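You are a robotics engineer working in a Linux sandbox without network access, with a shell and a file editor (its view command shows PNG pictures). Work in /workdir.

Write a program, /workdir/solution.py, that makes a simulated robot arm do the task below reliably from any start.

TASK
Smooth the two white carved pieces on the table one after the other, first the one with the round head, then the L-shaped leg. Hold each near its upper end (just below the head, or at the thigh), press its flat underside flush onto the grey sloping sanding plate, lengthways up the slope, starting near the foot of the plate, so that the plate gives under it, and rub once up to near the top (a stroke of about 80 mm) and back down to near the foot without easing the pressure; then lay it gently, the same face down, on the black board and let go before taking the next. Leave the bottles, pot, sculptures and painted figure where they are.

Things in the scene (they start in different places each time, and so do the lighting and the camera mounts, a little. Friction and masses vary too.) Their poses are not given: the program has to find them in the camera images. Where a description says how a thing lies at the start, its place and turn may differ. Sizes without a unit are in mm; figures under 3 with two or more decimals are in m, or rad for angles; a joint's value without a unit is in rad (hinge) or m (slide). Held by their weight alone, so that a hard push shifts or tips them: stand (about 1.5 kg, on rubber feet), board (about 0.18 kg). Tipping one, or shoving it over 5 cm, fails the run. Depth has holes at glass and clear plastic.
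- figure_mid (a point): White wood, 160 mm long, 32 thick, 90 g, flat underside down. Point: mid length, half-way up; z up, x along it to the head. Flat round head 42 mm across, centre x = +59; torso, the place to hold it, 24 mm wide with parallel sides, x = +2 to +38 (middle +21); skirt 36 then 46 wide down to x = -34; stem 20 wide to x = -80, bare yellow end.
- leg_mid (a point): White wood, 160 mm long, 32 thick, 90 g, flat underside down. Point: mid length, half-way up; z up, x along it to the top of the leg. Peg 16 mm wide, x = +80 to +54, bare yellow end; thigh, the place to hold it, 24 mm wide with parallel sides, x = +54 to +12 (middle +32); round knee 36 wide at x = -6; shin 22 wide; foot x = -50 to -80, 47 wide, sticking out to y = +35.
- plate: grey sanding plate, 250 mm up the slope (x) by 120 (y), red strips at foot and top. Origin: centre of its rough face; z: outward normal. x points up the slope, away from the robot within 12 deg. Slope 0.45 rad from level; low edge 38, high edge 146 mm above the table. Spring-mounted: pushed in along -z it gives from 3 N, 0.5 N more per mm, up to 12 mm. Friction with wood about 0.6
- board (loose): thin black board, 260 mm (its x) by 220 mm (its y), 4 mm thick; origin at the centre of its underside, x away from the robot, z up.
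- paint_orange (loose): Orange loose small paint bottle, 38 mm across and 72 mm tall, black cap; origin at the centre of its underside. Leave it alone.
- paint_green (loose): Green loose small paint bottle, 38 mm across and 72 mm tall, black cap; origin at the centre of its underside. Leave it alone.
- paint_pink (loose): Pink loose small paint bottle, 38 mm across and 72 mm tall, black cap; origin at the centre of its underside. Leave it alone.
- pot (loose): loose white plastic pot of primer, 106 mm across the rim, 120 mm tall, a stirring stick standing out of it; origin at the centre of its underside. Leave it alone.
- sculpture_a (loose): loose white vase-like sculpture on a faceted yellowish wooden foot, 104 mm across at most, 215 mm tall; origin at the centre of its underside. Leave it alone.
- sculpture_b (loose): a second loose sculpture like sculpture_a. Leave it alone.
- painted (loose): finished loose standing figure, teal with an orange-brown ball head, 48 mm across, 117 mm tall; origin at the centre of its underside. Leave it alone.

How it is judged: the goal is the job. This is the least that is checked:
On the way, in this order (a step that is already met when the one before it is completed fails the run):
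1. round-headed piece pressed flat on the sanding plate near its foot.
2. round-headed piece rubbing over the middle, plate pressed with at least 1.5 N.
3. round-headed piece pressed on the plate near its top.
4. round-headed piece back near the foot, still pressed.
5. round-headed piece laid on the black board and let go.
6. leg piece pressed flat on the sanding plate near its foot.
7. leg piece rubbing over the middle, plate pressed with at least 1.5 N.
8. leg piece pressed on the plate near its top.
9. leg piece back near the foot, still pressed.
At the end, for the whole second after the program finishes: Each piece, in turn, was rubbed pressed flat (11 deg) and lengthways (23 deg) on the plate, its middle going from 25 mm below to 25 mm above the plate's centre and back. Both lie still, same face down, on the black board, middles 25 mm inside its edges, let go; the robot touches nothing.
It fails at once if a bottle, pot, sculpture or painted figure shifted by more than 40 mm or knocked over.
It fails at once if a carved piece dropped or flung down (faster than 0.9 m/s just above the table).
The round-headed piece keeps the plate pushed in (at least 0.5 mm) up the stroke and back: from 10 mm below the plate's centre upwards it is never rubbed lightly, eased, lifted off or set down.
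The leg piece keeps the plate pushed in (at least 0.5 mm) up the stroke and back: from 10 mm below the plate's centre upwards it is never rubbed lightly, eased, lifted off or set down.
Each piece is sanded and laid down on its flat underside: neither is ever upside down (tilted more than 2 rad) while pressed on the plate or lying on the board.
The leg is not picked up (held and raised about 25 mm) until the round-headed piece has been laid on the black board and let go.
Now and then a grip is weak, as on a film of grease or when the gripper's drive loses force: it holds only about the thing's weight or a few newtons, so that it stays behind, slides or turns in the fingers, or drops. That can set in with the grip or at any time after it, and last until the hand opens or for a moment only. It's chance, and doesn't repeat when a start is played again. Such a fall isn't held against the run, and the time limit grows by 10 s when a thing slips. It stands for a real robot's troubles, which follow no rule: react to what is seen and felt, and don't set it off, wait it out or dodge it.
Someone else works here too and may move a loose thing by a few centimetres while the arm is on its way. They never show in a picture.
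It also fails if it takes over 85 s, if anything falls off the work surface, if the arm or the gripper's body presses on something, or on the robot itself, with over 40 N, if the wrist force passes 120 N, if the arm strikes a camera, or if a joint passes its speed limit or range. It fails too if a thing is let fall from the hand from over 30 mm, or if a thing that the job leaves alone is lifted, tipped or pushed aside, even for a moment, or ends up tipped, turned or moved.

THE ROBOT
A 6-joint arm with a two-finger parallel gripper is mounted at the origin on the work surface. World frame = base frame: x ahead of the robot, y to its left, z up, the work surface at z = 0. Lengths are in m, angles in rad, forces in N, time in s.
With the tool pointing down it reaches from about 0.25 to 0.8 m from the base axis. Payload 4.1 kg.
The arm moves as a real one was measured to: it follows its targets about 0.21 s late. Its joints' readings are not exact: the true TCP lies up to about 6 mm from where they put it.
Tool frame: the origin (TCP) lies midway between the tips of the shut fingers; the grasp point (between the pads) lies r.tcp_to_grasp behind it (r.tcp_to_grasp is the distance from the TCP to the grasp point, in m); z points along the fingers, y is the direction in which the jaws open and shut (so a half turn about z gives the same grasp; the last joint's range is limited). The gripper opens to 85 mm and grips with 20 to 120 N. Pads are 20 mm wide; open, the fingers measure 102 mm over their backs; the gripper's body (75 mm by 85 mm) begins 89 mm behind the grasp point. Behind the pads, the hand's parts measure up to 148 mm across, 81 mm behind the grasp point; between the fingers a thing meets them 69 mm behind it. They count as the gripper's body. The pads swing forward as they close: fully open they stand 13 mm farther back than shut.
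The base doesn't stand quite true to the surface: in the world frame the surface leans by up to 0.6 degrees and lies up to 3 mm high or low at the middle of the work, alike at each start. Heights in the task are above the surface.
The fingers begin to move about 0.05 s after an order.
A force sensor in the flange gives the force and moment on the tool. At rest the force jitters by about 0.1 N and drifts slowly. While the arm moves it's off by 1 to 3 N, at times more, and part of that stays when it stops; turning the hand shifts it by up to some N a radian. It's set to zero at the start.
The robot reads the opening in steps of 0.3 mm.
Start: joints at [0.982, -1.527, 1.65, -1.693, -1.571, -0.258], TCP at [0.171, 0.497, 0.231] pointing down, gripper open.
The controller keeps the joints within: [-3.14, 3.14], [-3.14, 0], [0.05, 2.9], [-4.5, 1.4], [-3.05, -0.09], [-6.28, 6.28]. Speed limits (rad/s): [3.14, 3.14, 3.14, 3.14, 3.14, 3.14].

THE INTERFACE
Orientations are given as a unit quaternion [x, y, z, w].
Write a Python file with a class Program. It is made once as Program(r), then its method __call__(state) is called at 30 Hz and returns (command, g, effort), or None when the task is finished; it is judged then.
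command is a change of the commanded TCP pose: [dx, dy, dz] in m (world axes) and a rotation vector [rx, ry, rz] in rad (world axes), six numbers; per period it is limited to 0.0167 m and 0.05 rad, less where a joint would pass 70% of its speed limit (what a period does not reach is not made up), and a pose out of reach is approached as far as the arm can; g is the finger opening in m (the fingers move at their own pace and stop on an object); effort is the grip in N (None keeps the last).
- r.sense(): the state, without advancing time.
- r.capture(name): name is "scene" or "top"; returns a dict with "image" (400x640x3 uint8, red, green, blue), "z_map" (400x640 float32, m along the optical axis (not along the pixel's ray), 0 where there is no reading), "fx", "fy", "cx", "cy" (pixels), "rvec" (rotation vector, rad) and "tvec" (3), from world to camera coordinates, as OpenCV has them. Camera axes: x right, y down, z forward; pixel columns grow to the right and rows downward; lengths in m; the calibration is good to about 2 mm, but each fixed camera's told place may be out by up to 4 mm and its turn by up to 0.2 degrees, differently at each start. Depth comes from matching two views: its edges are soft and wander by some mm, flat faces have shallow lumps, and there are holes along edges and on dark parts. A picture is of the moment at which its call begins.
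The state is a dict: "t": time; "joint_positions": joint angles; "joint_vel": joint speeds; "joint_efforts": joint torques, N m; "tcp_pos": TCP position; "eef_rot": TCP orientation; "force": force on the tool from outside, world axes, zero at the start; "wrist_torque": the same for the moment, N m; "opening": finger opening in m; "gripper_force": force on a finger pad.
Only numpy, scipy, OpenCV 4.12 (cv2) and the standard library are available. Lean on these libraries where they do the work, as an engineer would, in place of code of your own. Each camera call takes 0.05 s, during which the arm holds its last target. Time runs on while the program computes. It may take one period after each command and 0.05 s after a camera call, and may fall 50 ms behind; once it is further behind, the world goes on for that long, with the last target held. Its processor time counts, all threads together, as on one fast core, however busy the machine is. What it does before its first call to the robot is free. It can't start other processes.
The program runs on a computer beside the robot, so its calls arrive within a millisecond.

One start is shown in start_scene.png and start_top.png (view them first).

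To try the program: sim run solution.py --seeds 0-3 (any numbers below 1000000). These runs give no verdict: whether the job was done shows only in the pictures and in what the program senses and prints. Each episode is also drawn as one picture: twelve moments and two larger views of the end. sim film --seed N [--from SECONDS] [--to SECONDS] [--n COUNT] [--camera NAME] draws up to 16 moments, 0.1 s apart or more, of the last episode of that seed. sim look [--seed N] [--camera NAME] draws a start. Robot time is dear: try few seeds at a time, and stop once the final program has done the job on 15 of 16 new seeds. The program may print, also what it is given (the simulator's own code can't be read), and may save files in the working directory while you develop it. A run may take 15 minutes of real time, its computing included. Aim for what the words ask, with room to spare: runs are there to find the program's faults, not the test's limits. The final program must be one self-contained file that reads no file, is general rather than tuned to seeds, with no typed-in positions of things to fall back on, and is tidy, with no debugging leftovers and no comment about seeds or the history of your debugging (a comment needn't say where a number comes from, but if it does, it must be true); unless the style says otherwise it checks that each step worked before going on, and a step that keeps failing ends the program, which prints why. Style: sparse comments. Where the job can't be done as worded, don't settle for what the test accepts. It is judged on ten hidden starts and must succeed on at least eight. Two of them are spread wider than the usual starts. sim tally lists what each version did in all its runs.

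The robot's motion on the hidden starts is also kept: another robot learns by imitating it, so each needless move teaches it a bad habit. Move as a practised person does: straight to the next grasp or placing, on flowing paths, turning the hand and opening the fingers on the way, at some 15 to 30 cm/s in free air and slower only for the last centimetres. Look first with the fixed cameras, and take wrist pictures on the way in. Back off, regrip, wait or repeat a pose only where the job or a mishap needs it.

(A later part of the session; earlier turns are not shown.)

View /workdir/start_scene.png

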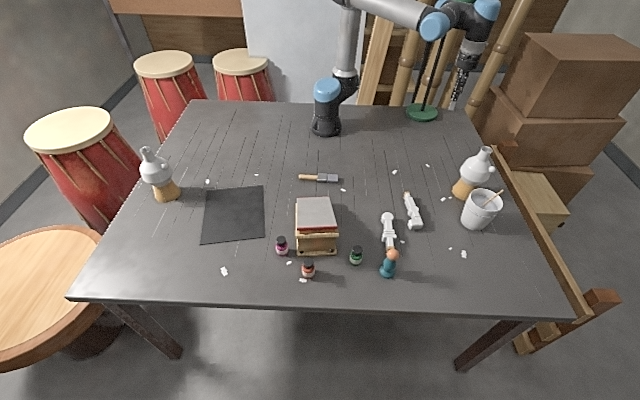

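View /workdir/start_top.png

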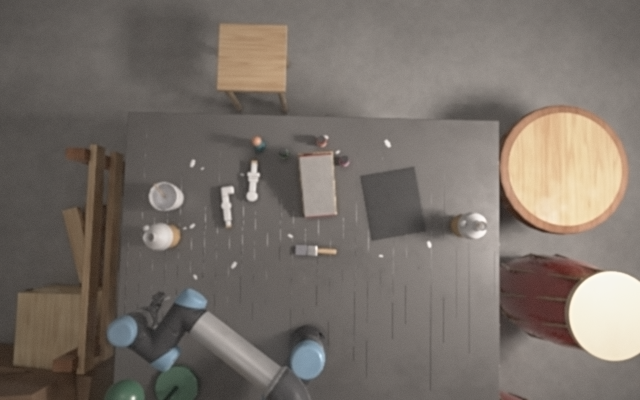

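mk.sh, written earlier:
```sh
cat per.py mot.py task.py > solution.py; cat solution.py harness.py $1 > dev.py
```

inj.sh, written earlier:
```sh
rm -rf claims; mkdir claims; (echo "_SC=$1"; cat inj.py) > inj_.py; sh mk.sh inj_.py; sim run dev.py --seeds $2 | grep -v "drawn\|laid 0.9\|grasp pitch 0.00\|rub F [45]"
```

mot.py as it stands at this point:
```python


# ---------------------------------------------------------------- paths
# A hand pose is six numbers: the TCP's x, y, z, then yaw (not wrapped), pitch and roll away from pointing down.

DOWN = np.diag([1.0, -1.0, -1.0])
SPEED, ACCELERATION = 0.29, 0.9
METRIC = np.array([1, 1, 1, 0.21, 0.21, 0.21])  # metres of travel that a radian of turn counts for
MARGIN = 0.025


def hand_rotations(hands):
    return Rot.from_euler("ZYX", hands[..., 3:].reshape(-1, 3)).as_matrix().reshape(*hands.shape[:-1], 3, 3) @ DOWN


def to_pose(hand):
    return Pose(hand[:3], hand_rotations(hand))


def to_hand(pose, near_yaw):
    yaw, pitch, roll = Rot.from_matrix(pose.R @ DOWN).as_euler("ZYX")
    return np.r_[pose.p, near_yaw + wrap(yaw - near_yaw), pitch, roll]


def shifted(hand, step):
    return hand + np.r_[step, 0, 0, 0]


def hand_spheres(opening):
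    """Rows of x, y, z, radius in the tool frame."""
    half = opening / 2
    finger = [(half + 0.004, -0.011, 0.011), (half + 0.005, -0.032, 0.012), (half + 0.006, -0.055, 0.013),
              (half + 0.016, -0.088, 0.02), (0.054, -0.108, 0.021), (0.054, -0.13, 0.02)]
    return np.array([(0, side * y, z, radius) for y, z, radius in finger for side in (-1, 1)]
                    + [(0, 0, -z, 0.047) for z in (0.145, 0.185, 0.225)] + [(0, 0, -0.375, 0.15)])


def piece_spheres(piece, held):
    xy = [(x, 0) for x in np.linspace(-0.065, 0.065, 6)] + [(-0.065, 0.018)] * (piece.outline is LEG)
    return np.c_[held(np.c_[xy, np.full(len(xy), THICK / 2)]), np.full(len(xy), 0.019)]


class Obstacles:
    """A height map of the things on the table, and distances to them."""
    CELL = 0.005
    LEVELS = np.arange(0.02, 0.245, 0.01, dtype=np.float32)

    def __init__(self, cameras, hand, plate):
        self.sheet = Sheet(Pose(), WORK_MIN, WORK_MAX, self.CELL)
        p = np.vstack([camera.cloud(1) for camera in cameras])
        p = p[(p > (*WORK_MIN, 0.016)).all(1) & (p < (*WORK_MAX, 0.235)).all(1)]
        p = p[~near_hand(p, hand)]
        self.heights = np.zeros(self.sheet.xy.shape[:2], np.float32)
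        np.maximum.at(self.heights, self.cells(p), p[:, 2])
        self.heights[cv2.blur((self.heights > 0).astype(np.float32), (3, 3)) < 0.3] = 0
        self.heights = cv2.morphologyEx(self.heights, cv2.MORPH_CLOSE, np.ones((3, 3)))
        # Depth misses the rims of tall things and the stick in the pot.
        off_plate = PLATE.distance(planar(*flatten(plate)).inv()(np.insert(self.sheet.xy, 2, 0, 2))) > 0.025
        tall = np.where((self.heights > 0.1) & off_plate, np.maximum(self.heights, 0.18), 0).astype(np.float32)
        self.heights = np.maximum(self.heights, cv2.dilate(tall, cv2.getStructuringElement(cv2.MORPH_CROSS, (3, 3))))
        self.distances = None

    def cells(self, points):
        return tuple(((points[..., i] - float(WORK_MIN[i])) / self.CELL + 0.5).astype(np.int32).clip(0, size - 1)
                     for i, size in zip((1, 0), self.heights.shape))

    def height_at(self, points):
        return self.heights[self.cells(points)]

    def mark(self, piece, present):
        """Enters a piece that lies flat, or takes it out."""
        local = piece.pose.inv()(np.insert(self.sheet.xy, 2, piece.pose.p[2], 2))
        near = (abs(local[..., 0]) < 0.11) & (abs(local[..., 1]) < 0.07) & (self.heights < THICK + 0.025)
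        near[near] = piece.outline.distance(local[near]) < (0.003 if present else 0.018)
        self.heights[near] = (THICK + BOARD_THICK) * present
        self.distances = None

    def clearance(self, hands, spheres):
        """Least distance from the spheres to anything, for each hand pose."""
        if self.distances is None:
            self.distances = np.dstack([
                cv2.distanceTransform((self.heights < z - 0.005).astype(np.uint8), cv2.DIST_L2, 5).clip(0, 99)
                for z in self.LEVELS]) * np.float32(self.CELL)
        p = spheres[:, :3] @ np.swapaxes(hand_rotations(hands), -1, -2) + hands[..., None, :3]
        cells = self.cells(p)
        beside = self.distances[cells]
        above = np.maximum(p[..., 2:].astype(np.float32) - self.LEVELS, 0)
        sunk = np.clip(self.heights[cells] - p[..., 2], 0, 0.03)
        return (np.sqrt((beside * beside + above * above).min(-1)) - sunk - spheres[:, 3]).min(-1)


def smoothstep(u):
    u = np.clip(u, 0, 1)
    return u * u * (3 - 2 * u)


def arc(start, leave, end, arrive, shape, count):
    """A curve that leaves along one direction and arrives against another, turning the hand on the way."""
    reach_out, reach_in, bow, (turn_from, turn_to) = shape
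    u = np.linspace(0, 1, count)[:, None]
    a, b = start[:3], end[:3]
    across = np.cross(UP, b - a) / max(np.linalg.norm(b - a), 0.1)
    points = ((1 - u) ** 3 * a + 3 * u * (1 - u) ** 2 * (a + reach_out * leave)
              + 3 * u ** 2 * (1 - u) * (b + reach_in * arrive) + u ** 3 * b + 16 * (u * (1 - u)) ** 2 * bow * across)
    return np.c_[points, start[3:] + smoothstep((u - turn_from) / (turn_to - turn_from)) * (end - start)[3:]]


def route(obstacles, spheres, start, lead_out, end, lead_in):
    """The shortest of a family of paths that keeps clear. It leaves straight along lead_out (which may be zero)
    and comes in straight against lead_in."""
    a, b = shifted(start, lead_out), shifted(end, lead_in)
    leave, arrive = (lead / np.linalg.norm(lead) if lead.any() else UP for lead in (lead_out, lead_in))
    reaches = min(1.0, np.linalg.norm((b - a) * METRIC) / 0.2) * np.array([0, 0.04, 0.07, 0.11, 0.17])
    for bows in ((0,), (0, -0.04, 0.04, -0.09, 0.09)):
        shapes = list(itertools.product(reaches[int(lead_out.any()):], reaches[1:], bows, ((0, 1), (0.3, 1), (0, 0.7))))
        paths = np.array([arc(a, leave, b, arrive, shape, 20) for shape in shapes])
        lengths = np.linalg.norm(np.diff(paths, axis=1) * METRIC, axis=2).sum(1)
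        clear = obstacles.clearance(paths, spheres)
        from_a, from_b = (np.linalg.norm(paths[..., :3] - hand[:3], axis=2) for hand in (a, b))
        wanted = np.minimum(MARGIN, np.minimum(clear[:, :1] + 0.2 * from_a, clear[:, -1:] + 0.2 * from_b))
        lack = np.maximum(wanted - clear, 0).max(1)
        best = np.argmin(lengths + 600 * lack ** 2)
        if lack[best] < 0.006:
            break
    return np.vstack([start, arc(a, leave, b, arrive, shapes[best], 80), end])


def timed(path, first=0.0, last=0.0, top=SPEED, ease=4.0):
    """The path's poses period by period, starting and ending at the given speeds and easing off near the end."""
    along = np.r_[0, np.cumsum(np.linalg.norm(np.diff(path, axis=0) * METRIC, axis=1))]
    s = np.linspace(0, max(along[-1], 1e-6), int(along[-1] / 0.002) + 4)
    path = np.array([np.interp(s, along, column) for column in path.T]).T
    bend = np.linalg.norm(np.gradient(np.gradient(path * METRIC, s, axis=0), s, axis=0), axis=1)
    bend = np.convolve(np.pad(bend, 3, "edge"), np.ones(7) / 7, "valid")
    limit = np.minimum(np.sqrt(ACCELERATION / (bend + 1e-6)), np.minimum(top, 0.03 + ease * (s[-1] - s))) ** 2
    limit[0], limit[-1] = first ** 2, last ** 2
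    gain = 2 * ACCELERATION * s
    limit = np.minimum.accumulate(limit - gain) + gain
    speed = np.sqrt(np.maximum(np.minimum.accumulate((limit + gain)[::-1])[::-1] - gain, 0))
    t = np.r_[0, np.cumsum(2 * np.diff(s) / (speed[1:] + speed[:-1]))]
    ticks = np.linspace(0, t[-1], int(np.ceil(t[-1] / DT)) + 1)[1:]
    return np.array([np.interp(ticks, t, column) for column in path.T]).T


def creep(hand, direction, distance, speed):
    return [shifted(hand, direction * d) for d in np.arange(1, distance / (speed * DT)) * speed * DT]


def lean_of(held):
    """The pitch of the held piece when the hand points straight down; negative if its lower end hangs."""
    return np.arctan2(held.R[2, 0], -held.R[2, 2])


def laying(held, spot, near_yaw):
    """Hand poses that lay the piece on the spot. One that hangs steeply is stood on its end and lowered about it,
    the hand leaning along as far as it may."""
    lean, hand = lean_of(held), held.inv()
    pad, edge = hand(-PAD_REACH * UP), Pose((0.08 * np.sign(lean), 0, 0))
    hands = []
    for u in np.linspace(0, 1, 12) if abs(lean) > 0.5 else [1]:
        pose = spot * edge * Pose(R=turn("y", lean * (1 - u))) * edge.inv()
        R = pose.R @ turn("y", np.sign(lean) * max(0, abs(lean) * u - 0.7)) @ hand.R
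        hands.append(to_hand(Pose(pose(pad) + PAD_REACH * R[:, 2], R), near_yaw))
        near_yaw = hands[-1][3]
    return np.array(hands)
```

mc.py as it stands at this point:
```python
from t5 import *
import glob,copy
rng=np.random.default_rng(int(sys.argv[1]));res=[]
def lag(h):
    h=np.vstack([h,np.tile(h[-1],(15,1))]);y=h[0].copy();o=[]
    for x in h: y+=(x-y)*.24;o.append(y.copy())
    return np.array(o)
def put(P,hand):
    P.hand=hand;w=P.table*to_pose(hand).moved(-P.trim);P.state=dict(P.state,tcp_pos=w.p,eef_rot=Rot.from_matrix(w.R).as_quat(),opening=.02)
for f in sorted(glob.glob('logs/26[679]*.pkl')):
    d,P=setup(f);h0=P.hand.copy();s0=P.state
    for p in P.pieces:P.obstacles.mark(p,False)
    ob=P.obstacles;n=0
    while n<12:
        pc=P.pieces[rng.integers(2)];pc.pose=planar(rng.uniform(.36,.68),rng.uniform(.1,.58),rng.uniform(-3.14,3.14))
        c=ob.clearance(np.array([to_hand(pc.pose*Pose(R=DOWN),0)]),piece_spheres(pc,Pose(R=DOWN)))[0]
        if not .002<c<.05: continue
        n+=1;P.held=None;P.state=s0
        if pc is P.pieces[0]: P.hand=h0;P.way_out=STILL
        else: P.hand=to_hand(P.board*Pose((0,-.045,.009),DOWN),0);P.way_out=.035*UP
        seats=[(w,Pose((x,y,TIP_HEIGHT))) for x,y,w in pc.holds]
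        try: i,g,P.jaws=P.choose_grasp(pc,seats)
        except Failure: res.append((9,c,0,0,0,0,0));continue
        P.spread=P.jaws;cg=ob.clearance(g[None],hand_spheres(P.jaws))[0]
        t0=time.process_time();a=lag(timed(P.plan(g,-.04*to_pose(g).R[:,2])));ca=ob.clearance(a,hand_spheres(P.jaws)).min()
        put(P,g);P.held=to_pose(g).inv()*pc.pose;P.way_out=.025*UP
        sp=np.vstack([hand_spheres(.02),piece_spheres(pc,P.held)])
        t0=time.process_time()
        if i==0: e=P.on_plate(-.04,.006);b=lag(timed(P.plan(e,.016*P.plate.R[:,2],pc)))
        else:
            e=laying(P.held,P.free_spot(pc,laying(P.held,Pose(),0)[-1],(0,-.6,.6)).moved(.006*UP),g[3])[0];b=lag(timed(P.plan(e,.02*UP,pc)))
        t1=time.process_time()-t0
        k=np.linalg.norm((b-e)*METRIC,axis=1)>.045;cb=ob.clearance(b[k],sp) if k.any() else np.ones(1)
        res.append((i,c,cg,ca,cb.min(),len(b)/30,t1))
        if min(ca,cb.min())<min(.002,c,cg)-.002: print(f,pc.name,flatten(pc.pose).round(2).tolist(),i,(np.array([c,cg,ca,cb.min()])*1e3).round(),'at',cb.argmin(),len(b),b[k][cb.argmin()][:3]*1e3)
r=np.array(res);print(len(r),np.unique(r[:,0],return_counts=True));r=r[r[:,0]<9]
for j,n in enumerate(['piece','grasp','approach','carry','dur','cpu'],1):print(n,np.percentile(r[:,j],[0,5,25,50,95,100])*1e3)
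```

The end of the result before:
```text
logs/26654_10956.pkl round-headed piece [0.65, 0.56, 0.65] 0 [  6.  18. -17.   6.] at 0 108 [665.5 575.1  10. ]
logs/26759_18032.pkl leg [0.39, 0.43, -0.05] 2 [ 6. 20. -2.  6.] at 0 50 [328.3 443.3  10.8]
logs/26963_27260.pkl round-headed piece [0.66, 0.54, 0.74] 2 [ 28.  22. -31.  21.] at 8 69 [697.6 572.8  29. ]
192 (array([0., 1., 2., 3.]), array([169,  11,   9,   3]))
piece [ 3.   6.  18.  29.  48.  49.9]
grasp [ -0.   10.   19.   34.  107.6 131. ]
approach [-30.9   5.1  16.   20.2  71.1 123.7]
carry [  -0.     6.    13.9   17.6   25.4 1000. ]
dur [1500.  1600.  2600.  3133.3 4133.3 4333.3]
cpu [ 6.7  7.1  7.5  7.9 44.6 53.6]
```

```bash
cd /workdir; python3 - <<'E'
s=open('mot.py').read()
a=s.index("    reaches = min(1.0");b=s.index("def timed")
s=s[:a]+'''    size, first = min(1.0, np.linalg.norm((b - a) * METRIC) / 0.2), 0.04 * lead_out.any()
    found = []
    for outs, ins, bows in (((first, 0.07, 0.11, 0.17), (0.04, 0.07, 0.11, 0.17), (0,)),
                            ((first, 0.09, 0.17), (0.04, 0.09, 0.17), (-0.04, 0.04, -0.09, 0.09)),
                            ((first, 0.12, 0.3), (0.07, 0.24, 0.38), (0, -0.07, 0.07, -0.16, 0.16))):
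        shapes = list(itertools.product(size * np.array(outs), size * np.array(ins), bows, ((0, 1), (0.35, 1), (0, 0.7))))
        paths = np.array([arc(a, leave, b, arrive, shape, 24) for shape in shapes])
        lengths = np.linalg.norm(np.diff(paths, axis=1) * METRIC, axis=2).sum(1)
        clear = obstacles.clearance(paths, spheres)
        from_a, from_b = (np.linalg.norm(paths[..., :3] - hand[:3], axis=2) for hand in (a, b))
        wanted = np.minimum(MARGIN, np.minimum(clear[:, :1] + 0.2 * from_a, clear[:, -1:] + 0.2 * from_b))
        lack = np.maximum(wanted - clear, 0).max(1)
        found += zip(lengths + 1000 * lack ** 2, lack, shapes)
        _, lack, shape = min(found)
        if lack < 0.006:
            break
    return np.vstack([start, arc(a, leave, b, arrive, shape, 80), end])


'''+s[b:]
open('mot.py','w').write(s)
E
sed -i 's/ca=ob.clearance(a,hand_spheres(P.jaws)).min()/ca=ob.clearance(a[np.linalg.norm(a[:,:3]-g[:3],axis=1)>.06],hand_spheres(P.jaws)).min()/' mc.py
sh mk.sh; export OMP_NUM_THREADS=1 OPENBLAS_NUM_THREADS=1; python3 mc.py 0; python3 mc.py 1;  sh inj.sh "[(0,'sand',1.7,.04,6),(1,'put_down',0.35,.04,6),(0,'sand',1.0,.026,3),(1,'sand',0.9,.0242,999)]" 13-16
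```

```text
logs/26759_18032.pkl leg [0.39, 0.43, -0.05] 2 [ 6. 20. -2.  6.] at 0 50 [328.3 443.3  10.8]
192 (array([0., 1., 2., 3.]), array([169,  11,   9,   3]))
piece [ 3.   6.  18.  29.  48.  49.9]
grasp [ -0.   10.   19.   34.  107.6 131. ]
approach [ -2.4  15.1  20.4  24.9  91.5 138.1]
carry [  -0.     6.    14.    18.    25.2 1000. ]
dur [1500.  1600.  2600.  3150.  4148.3 4333.3]
cpu [ 7.8  8.1  8.5  8.9 26.9 61.9]
logs/26759_18032.pkl leg [0.48, 0.44, -2.8] 2 [19. 45. -2. 19.] at 0 48 [545.8 448.1  10. ]
192 (array([0., 1., 2., 3.]), array([174,  11,   5,   2]))
piece [ 3.   6.  16.7 26.  47.  49.9]
grasp [  6.3  14.   28.7  44.9 104.5 135.5]
approach [ -2.4   7.5  20.4  25.1  92.5 129.7]
carry [   2.     6.    14.    18.    26.2 1000. ]
dur [1500.  1600.  2666.7 3200.  3963.3 4300. ]
cpu [ 7.7  8.   8.4  8.6 26.9 55.3]
seed 13: ran (23.43 s, 0.55 s of it while the program computed)
  peaks (forces smoothed over 0.04 s; joint_speed as a share of its limit): {'wrist_N': 13.95, 'joint_speed': 0.37}; upsets: ['figure was moved 32 mm at 2.1 s']
  printed:
    SCENARIO (0, 'sand', 1.7, 0.04, 6)
      t=2.6 moved [-17.1 -25.9   0.4]
      grasp 1 pitch 0.00 jaws 0.050 clear 0.024
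      inspect 0.43 lean 2 [-1.  0.  1.] world [ 1. -0. -1.]
      t=6.0 release at 1.0
      t=6.8 find False (array([539., 138.,   0.]), array([-26.,   0.,   0.]))
      inspect 0.29 lean 1 [ 5. -1.  3.] world [-5.  1. -3.]
      INJECT 10.4 [ 0.54  -0.03   0.105]
      t=10.7 touch 4.1
      inspect 0.26 lean 3 [20. -2.  7.] world [-15.  -0. -15.]
      t=15.9 release at 7.1
      grasp 2 pitch 0.00 jaws 0.077 clear 0.034
      inspect 0.21 lean 1 [ 0. -2.  3.] world [-2. -0. -3.]
      inspect 0.24 lean 5 [ 2. -2.  4.] world [-3.  1. -4.]
    Traceback (most recent call last):
      File "/workdir/dev.py", line 1259, in __call__
        out = super().__call__(st)
      File "/workdir/dev.py", line 669, in __call__
        return next(self.job, None)
      File "/workdir/dev.py", line 686, in run
        yield from self.advance(piece)
      File "/workdir/dev.py", line 699, in advance
        yield from self.set_aside(piece)
      File "/workdir/dev.py", line 1122, in set_aside
        yield from self.put_down(piece, self.free_spot(piece, laying(self.held, Pose(), 0)[-1], (0, -0.6, 0.6)))
      File "/workdir/dev.py", line 1109, in put_down
        yield from self.feel(piece, creep(self.hand, -UP, height + 0.005, 0.025), UP, 8.0)
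      File "/workdir/dev.py", line 997, in feel
        least, most = self.push(normal, zero)
        ^^^^^^^^^^^
    ValueError: not enough values to unpack (expected 2, got 1)
    
    log /workdir/logs/27186_1046.pkl
seed 14: ran (35.9 s, 0.75 s of it while the program computed)
  peaks (forces smoothed over 0.04 s; joint_speed as a share of its limit): {'wrist_N': 12.89, 'joint_speed': 0.54}
  printed:
    SCENARIO (1, 'sand', 0.9, 0.0242, 999)
      inspect 0.33 lean 1 [-2. -3.  5.] world [-3.  1. -4.]
      t=7.4 touch 4.0
      t=12.5 release at 5.8
      inspect 0.18 lean -17 [ 0.  4. 16.] world [  1.   4. -16.]
    17.8 s: the leg shifted in the fingers.
      INJECT 18.0 [0.565 0.334 0.07 ]
      inspect 0.25 lean -23 [ 1.  1. -9.] world [-1.  2.  9.]
      inspect 0.26 lean -17 [ -1. -34.  -2.] world [ -2. -34.   2.]
      t=20.1 release at -3.6
      t=21.0 find False (array([552., 324.,   0.]), array([-11.,   0.,   0.]))
      inspect 0.21 lean 6 [-6. -0.  2.] world [ 6. -1. -2.]
      t=25.9 touch 2.8
      t=30.9 release at 5.3
      laid 0.53 [61.8 13.2 41.5] on board [22. 28.] from yaw -2.89
    31.7 s: the round-headed piece is not seen where it was laid.
      t=31.8 find False None
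      t=33.7 find True (array([ 517., -357.,    4.]), array([6., 0., 0.]))
    Both pieces are sanded and lie on the board.
    log /workdir/logs/27194_1048.pkl
seed 15: stopped at 33.89 s: the arm or the gripper's body pressed on something with over 40 N (33.89 s, 1.06 s of it while the program computed)
  peaks (forces smoothed over 0.04 s; joint_speed as a share of its limit): {'wrist_N': 12.55, 'joint_speed': 0.59}
  printed:
    SCENARIO (1, 'put_down', 0.35, 0.04, 6)
      inspect 0.26 lean 1 [ 6. -3.  2.] world [-6.  2. -2.]
      t=7.4 touch 3.1
      t=13.0 release at 6.5
      grasp 0 pitch -0.20 jaws 0.054 clear 0.015
      inspect 0.36 lean -9 [-0. -3.  5.] world [-2.  2. -5.]
      t=21.5 touch 3.7
      INJECT 24.5 [ 0.478 -0.042  0.101]
      inspect 0.28 lean -10 [18.  2. 33.] world [ -9.   4. -37.]
    24.7 s: the leg shifted in the fingers.
      inspect 0.09 lean 2 [ 29.  -1. -27.] world [-33.   5.  20.]
    25.0 s: the leg shifted in the fingers.
    25.2 s: the leg slipped out of the fingers.
      t=25.2 find False None
      t=26.8 find True (array([406., -31.,  49.]), array([-17., -29.,  35.]))
      grasp 1 pitch 0.50 jaws 0.042 clear 0.009
    29.5 s: the grip on the leg is wrong (28 mm, 80 N).
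      t=30.1 find False None
      t=32.0 find True (array([404., -39.,  49.]), array([-16., -27.,  -0.]))
      grasp 0 pitch 0.80 jaws 0.054 clear 0.005
seed 16: ran (33.67 s, 0.68 s of it while the program computed)
  peaks (forces smoothed over 0.04 s; joint_speed as a share of its limit): {'wrist_N': 12.53, 'joint_speed': 0.37}; upsets: ['figure was moved 20 mm at 1.8 s']
  printed:
    SCENARIO (0, 'sand', 1.0, 0.026, 3)
      t=2.2 moved [20.7 -3.6  0.4]
      inspect 0.22 lean 1 [-1. -3.  2.] world [-2. -3. -2.]
      inspect 0.23 lean 0 [ 1. -2.  3.] world [-2. -1. -3.]
      INJECT 5.0 [0.554 0.069 0.09 ]
      inspect 0.01 lean -61 [39.  1. 23.] world [-27.  19. -31.]
    5.2 s: the grip lost its force.
    5.3 s: the round-headed piece slipped out of the fingers.
      t=5.3 find False (array([535.,  43.,   0.]), array([-15.,   0.,   0.]))
      inspect 0.28 lean 2 [0. 2. 1.] world [ 0.  2. -1.]
      t=9.2 touch 0.6
      t=14.8 release at 4.8
      inspect 0.32 lean -3 [3. 2. 9.] world [-3. -2. -9.]
    20.0 s: the leg shifted in the fingers.
    20.3 s: the leg slipped out of the fingers.
      t=20.9 find False (array([421., 381.,   0.]), array([66.,  0.,  0.]))
      inspect 0.39 lean 1 [4. 3. 5.] world [-5. -2. -6.]
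      t=26.0 touch 0.2
      t=31.4 release at 4.2
    Both pieces are sanded and lie on the board.
    log /workdir/logs/27199_1050.pkl
4 run
```

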